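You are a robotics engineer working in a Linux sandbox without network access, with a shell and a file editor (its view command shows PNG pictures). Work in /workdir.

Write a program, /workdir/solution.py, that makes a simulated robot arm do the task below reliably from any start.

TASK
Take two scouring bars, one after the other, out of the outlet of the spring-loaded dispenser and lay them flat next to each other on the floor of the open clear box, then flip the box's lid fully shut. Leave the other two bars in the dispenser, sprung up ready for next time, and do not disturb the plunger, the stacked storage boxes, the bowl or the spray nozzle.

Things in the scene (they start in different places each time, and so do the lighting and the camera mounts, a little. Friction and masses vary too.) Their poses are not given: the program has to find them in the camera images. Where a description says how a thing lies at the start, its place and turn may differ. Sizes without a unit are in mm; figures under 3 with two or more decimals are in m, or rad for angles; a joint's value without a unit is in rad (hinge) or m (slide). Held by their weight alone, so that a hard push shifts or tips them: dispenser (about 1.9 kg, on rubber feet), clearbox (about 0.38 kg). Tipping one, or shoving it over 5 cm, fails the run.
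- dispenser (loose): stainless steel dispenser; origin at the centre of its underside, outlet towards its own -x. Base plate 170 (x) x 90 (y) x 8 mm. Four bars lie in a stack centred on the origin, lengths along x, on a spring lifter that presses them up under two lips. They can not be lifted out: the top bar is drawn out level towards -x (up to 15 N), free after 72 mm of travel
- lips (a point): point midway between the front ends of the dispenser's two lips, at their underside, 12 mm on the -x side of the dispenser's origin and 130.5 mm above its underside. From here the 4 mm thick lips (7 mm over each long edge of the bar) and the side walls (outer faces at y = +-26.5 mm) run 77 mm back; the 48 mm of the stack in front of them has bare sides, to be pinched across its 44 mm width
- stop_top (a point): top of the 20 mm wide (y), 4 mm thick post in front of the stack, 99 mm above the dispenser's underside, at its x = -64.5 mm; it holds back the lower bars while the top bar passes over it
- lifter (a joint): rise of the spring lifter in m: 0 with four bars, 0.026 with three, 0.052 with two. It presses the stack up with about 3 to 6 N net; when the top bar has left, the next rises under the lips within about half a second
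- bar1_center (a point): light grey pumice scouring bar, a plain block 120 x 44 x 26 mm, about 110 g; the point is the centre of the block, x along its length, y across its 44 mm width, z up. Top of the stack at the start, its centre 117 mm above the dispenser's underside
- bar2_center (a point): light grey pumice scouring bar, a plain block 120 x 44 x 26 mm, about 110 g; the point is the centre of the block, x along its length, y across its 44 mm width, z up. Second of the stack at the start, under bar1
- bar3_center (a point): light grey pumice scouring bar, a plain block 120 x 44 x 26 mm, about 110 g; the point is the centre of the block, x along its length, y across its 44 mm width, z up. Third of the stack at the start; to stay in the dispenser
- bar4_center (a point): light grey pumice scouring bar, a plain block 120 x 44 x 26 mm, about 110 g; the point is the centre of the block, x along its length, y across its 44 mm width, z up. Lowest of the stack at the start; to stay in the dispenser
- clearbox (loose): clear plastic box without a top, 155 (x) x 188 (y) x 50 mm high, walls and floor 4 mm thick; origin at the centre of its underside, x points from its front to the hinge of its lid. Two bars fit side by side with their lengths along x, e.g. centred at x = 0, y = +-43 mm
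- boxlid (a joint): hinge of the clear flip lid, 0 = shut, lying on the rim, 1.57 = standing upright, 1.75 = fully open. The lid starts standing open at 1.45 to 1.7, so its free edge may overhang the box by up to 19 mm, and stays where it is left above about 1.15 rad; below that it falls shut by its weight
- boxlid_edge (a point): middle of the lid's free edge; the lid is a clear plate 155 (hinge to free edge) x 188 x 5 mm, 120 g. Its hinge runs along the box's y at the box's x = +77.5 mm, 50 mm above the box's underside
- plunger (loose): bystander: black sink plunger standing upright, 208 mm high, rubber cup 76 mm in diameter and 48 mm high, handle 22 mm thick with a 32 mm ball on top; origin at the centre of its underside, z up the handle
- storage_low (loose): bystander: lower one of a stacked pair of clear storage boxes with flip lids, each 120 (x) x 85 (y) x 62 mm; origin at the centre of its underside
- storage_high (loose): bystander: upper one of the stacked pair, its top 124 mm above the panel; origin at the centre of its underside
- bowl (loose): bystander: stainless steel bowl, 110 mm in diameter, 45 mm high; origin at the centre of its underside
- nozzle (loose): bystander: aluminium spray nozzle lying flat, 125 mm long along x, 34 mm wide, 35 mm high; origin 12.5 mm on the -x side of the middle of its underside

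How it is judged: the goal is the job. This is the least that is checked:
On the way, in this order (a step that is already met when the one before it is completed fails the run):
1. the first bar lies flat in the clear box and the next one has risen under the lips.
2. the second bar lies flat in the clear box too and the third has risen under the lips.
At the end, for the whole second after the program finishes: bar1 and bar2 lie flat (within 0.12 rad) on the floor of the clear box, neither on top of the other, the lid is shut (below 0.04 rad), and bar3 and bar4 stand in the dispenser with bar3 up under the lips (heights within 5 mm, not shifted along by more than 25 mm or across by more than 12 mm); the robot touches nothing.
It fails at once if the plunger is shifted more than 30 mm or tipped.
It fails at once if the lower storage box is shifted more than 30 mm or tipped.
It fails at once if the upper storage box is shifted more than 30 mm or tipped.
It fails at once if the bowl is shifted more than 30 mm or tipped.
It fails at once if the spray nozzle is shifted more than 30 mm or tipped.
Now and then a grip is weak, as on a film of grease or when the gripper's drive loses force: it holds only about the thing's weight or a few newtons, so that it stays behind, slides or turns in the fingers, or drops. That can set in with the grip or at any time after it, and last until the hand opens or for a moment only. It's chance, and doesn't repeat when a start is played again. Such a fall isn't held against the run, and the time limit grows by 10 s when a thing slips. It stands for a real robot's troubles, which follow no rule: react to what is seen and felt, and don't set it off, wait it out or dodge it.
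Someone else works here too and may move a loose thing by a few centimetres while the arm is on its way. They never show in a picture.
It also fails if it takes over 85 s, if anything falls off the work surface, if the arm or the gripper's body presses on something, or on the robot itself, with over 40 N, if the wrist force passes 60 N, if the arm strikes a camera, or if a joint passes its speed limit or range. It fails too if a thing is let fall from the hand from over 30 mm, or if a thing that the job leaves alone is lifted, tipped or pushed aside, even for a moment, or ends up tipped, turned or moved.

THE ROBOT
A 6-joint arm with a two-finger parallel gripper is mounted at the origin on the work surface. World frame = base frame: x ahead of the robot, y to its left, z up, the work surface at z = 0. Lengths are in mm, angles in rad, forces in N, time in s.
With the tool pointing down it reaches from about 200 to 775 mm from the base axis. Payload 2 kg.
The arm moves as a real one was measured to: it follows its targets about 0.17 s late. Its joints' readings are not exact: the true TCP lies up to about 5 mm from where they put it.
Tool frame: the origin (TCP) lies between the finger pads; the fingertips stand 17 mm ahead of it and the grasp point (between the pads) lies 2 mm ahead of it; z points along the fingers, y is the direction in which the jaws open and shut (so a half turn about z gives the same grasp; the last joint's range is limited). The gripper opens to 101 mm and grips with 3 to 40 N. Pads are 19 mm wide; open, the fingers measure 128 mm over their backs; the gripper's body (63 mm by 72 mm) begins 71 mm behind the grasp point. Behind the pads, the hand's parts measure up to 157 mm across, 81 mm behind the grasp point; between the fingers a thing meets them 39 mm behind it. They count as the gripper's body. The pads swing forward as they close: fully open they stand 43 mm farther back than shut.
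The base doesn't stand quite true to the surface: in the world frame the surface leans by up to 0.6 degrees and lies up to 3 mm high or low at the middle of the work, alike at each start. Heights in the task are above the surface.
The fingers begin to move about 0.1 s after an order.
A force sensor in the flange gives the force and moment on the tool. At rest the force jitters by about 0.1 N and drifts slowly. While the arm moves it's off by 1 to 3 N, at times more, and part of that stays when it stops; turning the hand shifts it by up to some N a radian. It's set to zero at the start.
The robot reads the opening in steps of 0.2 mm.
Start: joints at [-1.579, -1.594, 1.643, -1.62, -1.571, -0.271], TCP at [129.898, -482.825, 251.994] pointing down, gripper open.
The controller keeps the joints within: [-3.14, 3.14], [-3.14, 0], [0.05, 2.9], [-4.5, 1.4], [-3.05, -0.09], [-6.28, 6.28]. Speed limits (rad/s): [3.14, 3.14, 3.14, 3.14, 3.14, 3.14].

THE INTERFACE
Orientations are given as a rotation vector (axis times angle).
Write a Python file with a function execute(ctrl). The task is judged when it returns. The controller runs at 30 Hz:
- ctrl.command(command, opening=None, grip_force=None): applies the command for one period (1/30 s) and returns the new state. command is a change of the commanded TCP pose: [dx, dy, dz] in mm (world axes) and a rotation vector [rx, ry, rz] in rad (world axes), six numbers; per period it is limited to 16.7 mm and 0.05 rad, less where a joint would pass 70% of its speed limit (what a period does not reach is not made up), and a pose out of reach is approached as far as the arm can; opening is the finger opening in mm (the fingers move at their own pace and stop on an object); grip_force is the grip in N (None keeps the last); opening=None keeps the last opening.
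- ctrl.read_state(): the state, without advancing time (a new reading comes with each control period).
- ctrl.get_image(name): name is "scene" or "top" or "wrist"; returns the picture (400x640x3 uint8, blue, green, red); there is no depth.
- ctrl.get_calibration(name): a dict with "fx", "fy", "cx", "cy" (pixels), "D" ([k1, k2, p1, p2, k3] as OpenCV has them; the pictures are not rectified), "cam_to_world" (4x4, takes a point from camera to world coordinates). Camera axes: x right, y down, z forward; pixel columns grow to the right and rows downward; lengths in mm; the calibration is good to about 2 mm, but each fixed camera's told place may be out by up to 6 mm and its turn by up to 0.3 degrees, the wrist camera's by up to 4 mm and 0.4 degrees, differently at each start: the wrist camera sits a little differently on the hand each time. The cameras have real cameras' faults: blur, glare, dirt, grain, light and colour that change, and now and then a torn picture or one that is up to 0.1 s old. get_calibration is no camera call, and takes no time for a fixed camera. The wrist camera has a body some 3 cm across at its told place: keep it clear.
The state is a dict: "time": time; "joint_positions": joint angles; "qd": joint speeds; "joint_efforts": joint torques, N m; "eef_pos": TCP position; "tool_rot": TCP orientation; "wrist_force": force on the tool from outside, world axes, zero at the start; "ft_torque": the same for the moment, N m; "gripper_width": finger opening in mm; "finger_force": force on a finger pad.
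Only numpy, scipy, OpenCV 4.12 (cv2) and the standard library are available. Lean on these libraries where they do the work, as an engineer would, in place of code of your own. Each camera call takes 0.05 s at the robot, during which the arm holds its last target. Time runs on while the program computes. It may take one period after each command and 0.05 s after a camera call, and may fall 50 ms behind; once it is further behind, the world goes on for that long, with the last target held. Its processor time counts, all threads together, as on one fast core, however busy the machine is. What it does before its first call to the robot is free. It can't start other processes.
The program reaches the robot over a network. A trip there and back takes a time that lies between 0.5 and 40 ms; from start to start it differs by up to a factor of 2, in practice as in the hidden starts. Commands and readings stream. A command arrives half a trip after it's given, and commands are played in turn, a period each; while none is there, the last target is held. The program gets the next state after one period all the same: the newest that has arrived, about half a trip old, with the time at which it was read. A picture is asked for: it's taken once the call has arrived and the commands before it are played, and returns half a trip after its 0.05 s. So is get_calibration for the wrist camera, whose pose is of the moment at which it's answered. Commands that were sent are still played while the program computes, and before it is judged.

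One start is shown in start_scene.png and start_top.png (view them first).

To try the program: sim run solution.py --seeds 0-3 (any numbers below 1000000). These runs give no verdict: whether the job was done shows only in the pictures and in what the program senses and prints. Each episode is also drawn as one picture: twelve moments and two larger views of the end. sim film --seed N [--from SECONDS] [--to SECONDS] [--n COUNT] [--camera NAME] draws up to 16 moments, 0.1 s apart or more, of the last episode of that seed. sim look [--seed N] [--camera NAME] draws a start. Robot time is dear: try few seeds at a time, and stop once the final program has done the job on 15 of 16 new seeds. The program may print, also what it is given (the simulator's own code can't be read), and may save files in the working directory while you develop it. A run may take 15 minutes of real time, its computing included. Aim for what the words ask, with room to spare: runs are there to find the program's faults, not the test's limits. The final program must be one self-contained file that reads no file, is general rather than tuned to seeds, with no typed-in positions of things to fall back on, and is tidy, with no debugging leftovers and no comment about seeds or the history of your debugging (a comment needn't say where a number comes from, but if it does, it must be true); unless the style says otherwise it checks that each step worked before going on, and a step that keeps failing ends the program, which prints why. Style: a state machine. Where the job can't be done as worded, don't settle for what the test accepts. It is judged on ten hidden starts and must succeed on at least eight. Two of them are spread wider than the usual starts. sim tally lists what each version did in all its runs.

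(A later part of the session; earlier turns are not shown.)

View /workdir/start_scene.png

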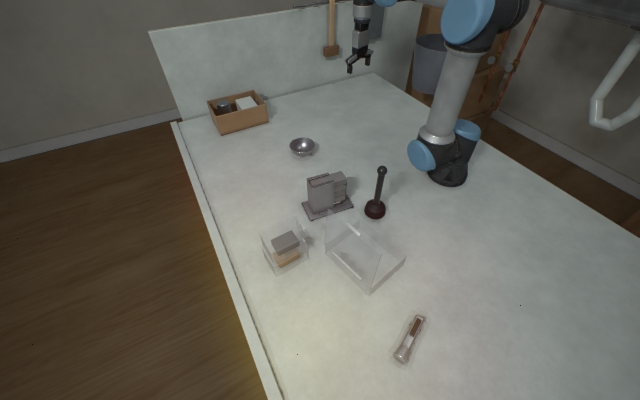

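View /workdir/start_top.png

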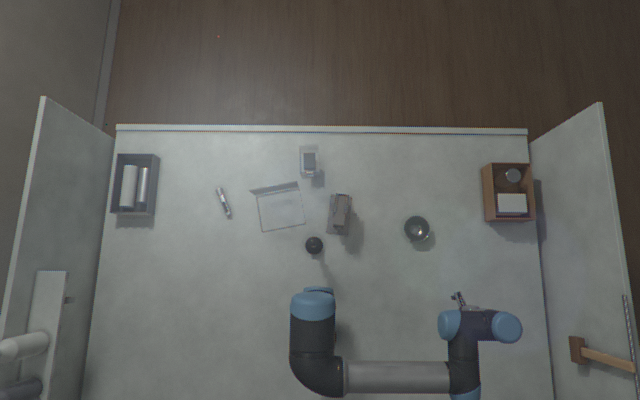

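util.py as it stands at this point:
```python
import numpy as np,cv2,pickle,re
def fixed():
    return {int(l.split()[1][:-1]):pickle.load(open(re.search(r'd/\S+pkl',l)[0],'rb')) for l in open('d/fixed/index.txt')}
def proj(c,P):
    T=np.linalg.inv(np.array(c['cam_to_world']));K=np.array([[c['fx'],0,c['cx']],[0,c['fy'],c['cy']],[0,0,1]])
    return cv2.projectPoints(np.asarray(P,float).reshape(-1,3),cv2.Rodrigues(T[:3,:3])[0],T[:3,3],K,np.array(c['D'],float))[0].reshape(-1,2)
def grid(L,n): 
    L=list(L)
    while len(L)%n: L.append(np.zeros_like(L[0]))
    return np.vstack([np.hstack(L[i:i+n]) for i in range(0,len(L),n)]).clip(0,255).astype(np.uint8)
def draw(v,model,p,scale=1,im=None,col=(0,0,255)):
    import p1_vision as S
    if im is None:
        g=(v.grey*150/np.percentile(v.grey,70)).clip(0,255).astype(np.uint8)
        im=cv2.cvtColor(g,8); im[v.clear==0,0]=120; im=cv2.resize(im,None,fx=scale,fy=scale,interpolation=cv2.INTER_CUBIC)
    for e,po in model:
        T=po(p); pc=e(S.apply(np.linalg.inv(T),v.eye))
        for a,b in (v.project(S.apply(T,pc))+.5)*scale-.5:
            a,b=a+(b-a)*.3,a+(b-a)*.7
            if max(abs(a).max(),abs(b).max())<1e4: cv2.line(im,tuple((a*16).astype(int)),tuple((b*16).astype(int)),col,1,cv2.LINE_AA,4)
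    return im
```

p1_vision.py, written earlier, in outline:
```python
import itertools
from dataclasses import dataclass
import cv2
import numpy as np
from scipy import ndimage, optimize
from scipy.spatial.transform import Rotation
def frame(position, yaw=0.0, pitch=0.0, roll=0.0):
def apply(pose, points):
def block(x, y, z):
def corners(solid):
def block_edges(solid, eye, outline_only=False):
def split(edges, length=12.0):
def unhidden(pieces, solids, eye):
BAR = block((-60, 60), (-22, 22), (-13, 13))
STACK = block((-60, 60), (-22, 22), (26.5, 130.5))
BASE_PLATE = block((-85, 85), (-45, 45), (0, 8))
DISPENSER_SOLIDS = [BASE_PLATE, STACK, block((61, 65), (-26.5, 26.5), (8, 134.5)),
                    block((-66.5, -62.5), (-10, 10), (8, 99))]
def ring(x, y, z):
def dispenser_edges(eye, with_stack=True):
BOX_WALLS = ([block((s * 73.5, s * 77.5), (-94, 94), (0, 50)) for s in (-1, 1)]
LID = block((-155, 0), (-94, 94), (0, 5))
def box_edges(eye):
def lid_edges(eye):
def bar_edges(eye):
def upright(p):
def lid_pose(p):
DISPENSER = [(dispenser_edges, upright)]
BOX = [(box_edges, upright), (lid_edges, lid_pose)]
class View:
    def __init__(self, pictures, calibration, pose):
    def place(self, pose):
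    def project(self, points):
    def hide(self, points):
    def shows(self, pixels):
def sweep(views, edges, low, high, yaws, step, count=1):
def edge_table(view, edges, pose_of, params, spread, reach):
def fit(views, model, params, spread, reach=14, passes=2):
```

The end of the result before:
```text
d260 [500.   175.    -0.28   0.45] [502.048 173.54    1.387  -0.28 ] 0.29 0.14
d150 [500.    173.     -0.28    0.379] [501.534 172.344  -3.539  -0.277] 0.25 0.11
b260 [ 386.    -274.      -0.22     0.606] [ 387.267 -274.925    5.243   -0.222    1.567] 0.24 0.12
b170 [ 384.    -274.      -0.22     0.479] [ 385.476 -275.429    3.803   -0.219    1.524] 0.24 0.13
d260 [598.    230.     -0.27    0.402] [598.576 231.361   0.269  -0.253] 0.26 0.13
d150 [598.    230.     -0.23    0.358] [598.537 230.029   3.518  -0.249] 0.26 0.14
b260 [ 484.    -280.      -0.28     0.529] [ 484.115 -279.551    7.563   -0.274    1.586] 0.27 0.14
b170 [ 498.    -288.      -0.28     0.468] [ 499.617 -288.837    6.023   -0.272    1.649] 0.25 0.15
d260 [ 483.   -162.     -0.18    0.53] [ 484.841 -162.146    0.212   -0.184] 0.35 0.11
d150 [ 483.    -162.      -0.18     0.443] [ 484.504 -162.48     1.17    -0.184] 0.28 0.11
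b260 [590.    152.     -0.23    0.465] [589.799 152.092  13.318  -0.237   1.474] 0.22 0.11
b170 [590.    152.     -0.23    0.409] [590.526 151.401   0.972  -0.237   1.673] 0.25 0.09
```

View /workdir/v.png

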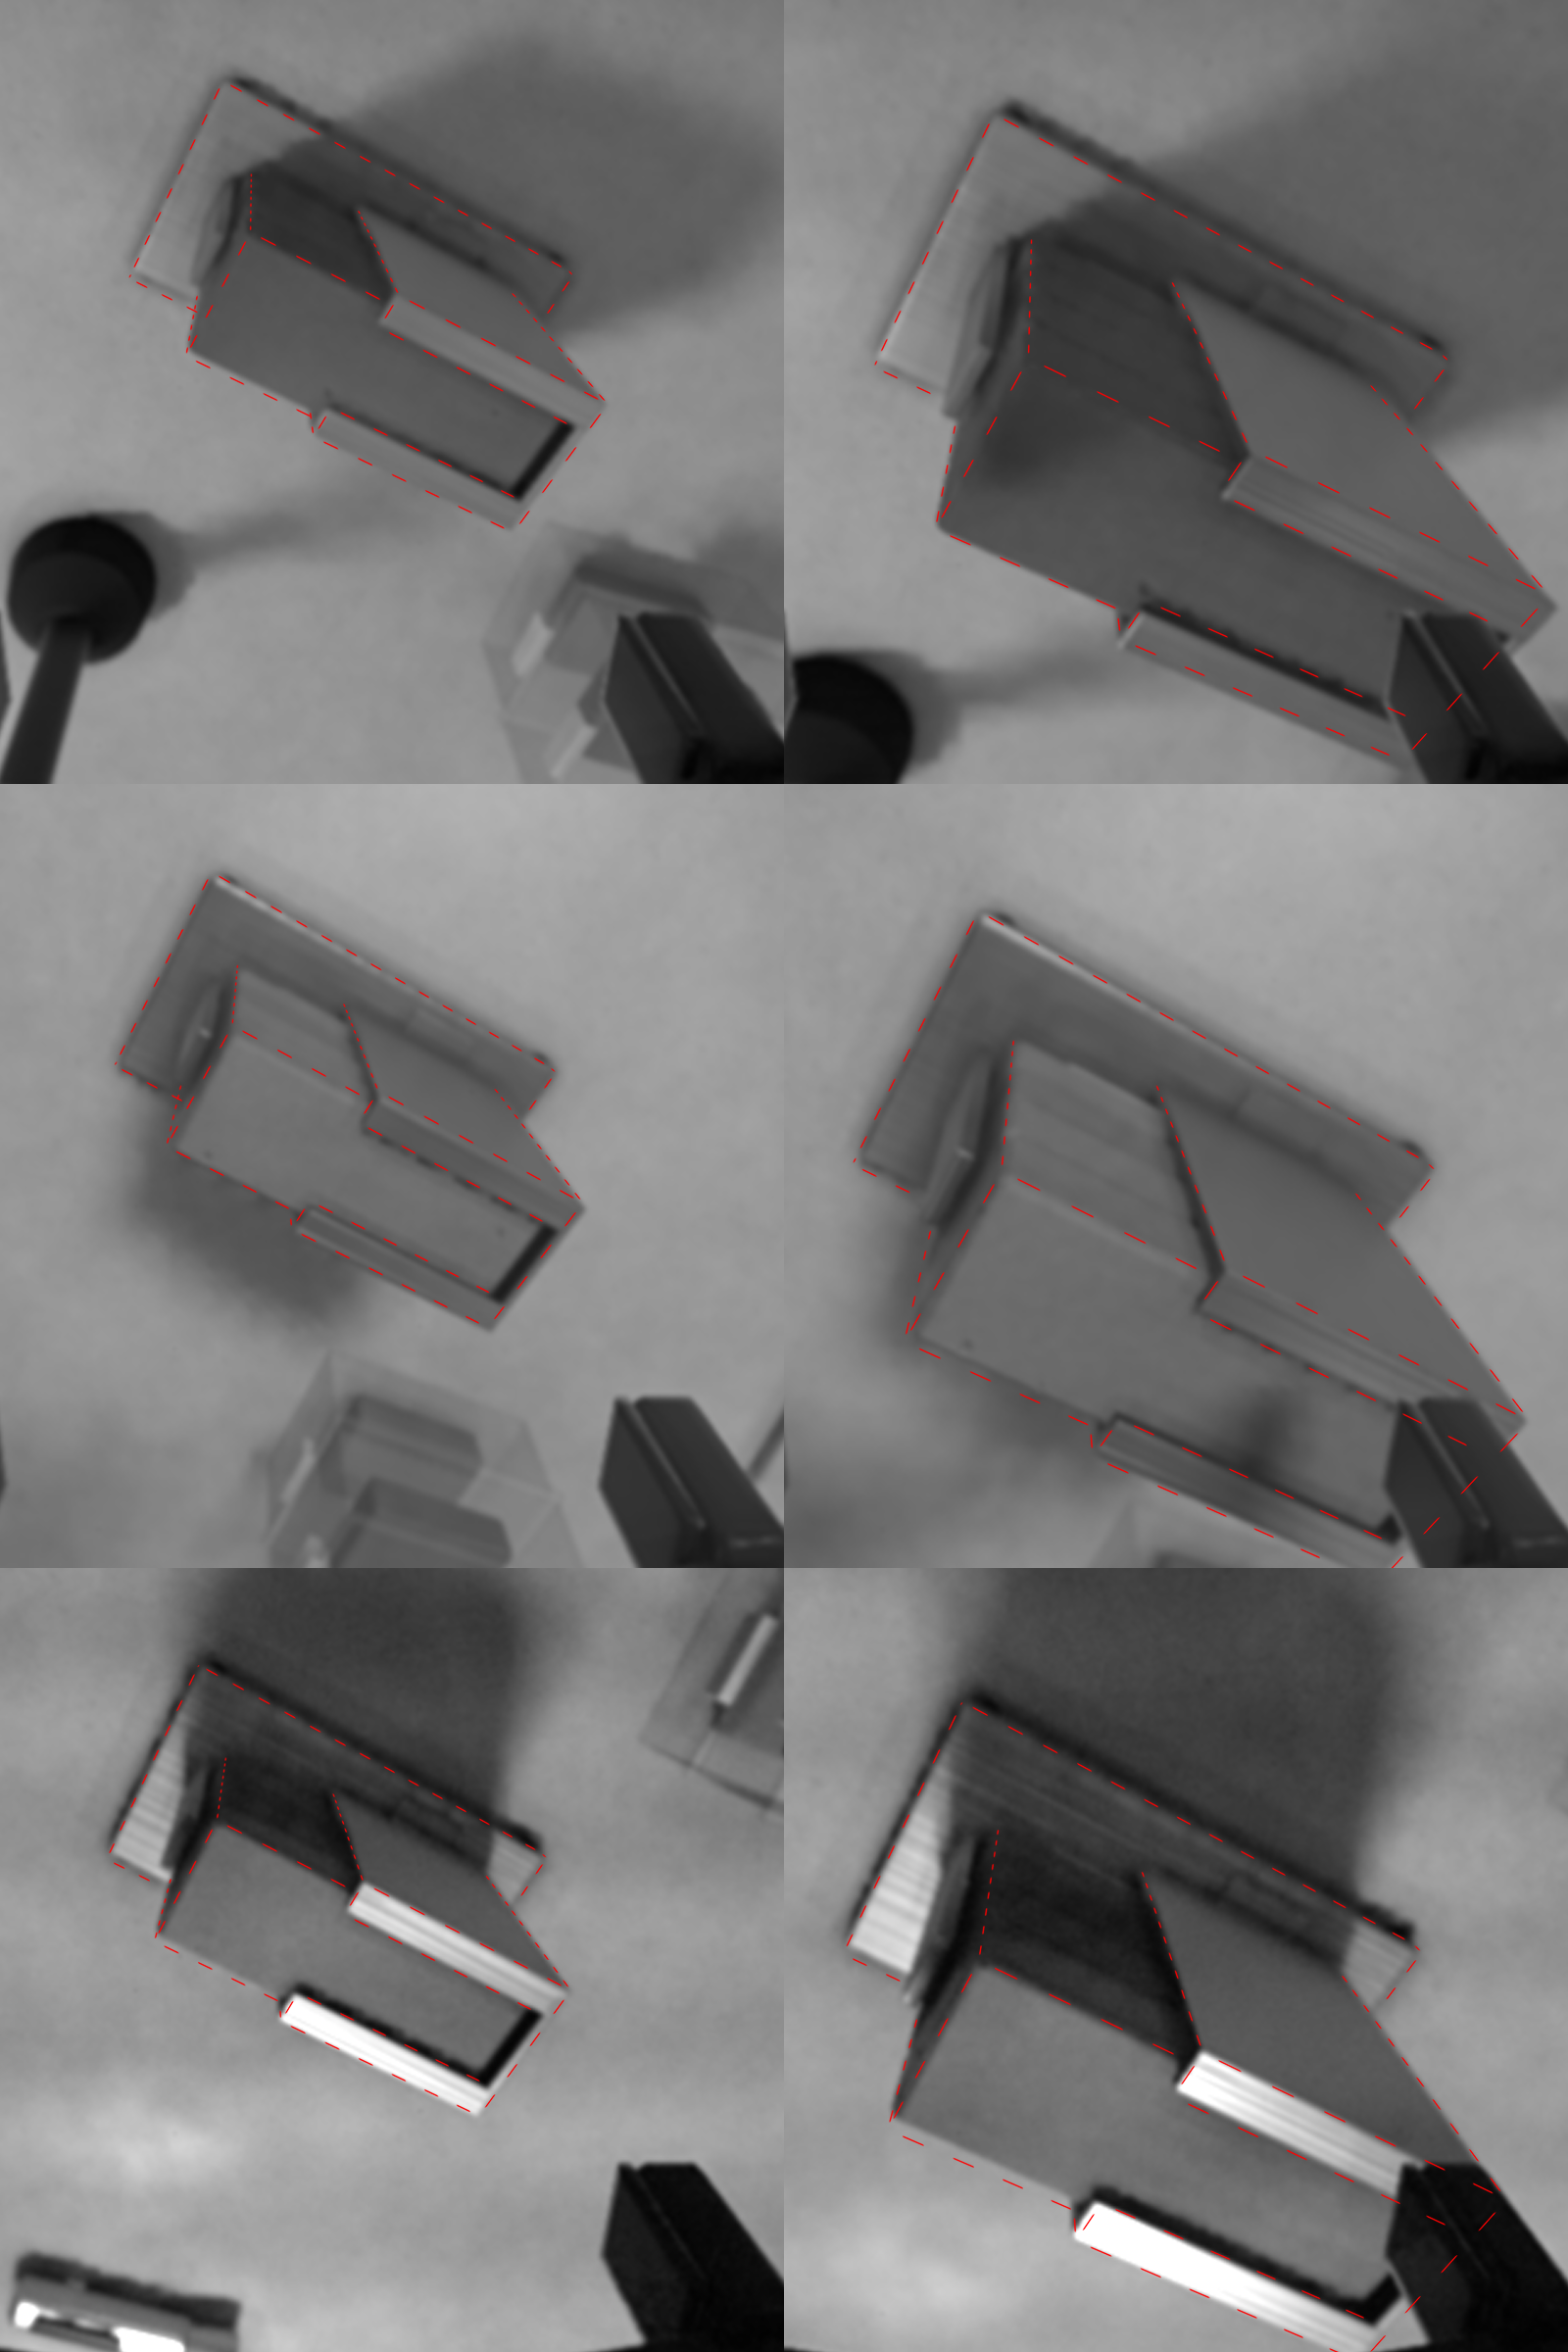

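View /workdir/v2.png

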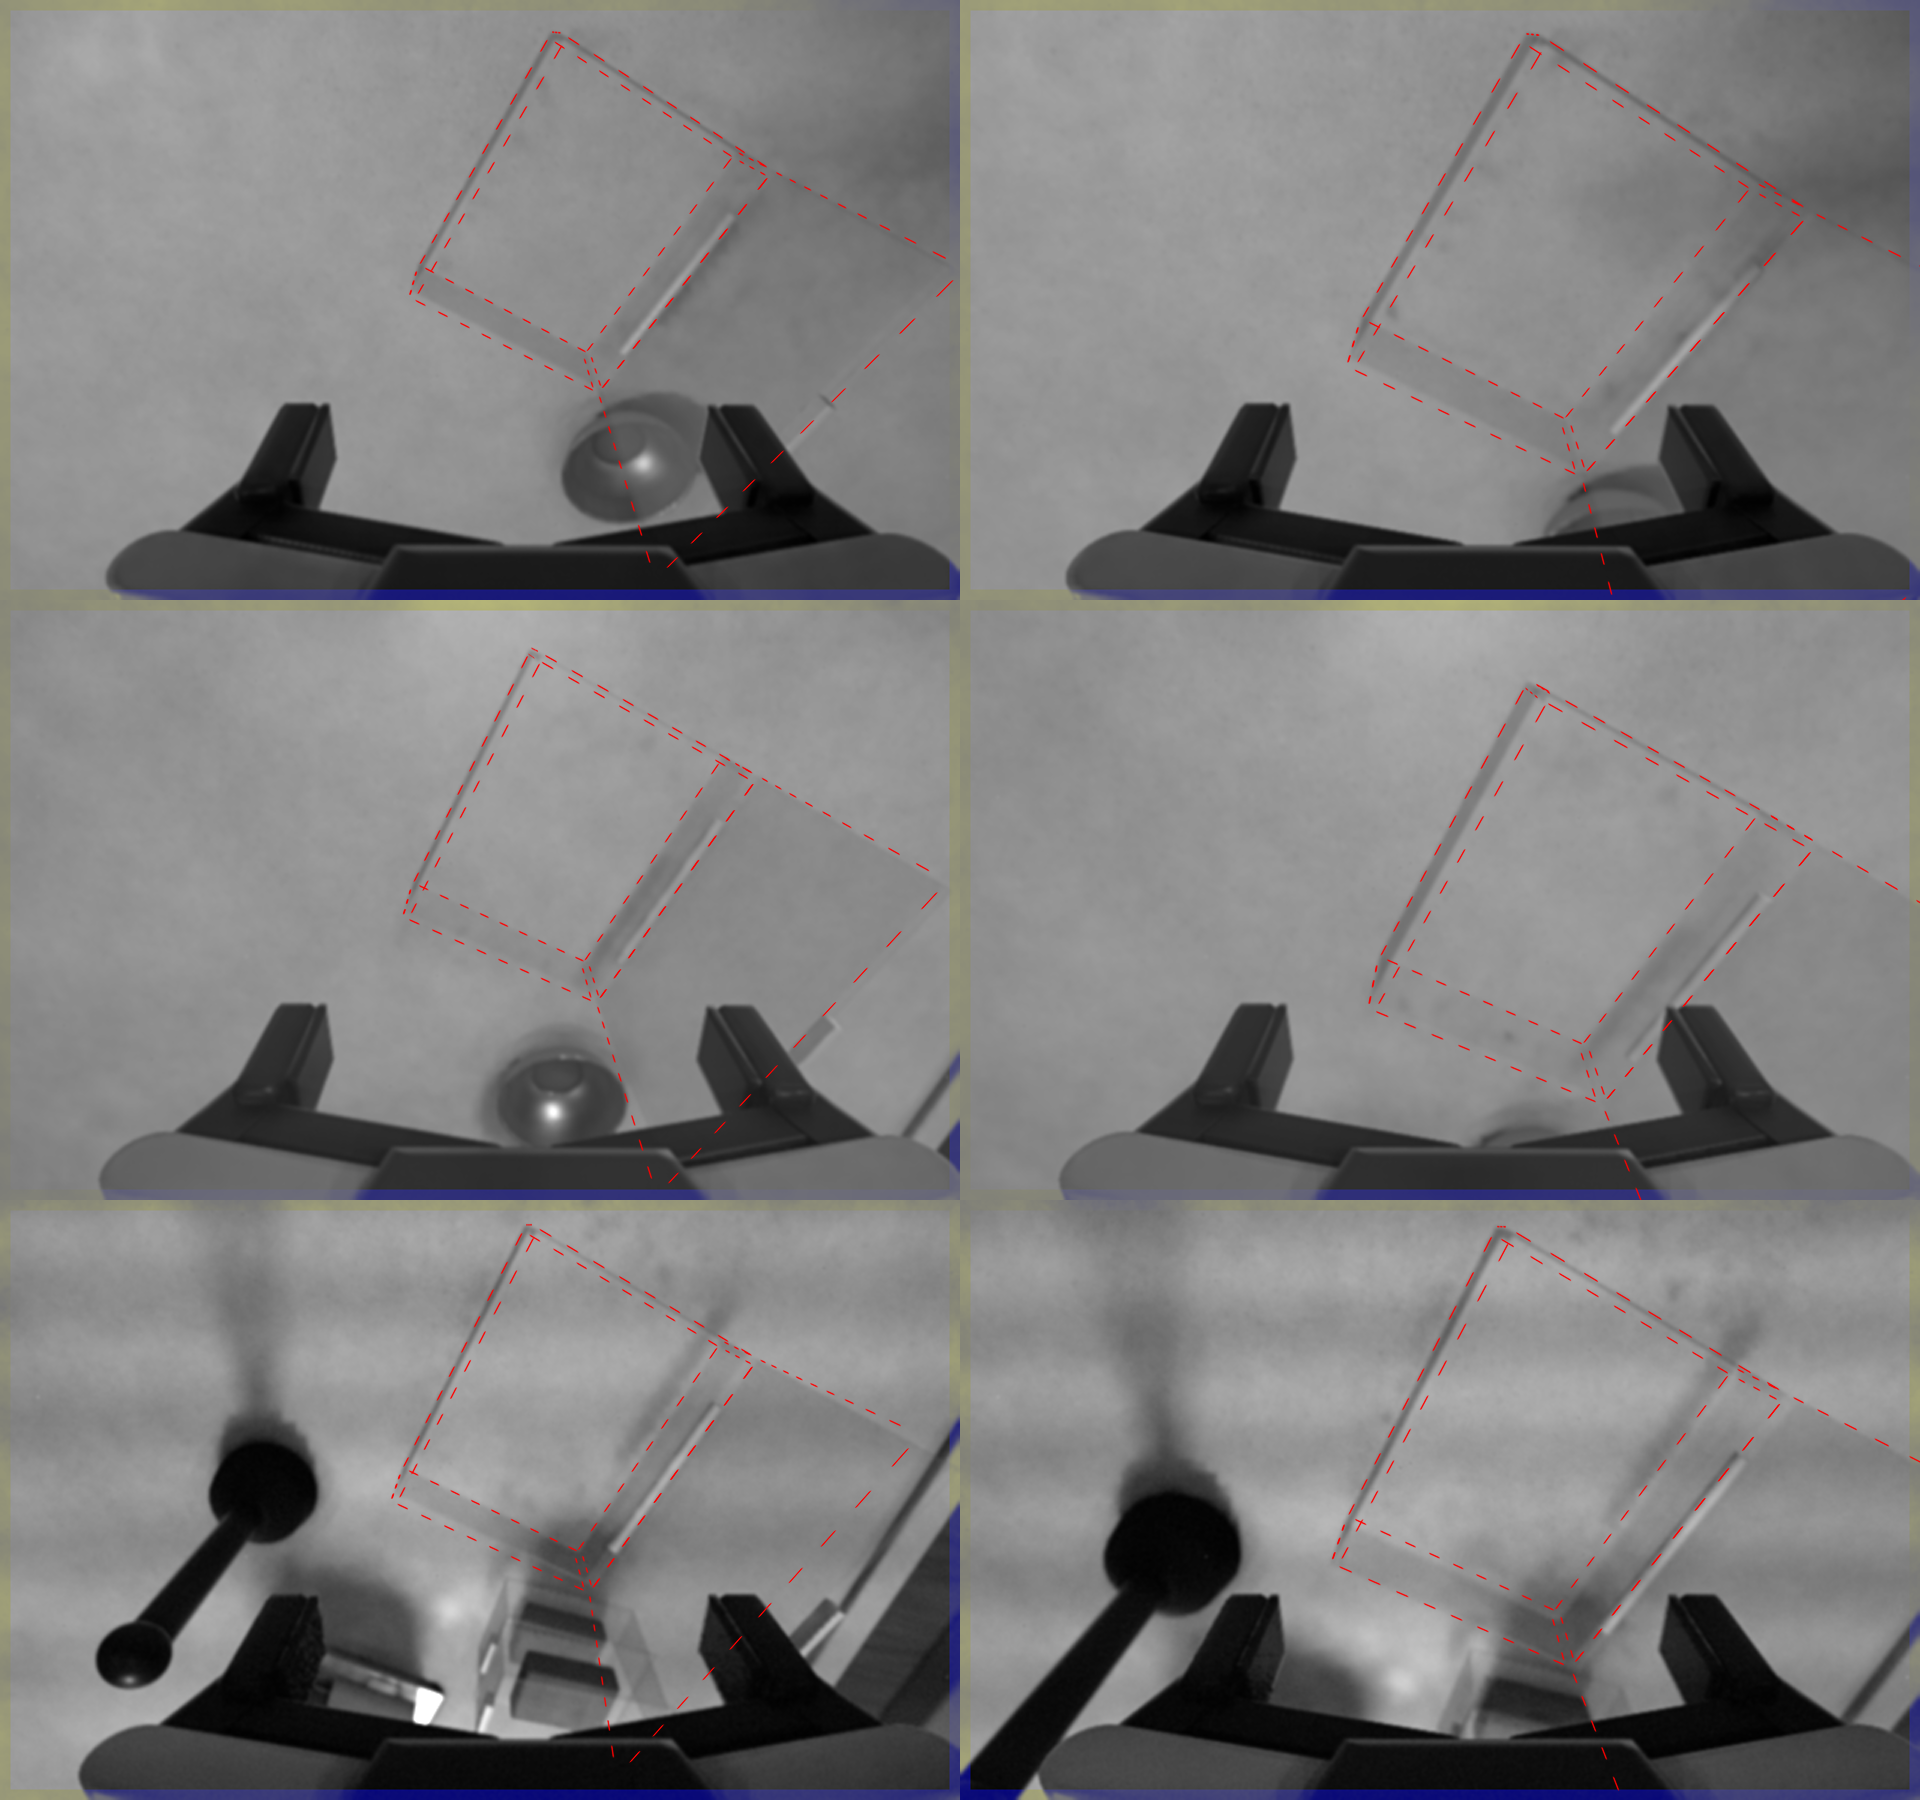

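```bash
cd /workdir; cat > t3.py <<'E'
from util import *; from p1_vision import *; import glob,time
M=[]
for f in sorted(glob.glob('d/close/*')):
  d,b,o=pickle.load(open(f,'rb'))
  for t,n,fr,c,s in o:
    if n=='wrist' and t in('b260','b170'):
        v=View(fr,c,np.array(c['cam_to_world']))
        lv=v.grey/cv2.medianBlur((v.grey*150/np.median(v.grey)).clip(0,255).astype(np.uint8),61).astype(np.float32).clip(1)*150/np.median(v.grey)
        M.append(cv2.resize(128+(lv[:340,220:]-1)*900,None,fx=2,fy=2,interpolation=cv2.INTER_CUBIC))
cv2.imwrite('v2.png',grid(M,2))
E
python3 t3.py
```

View /workdir/v2.png

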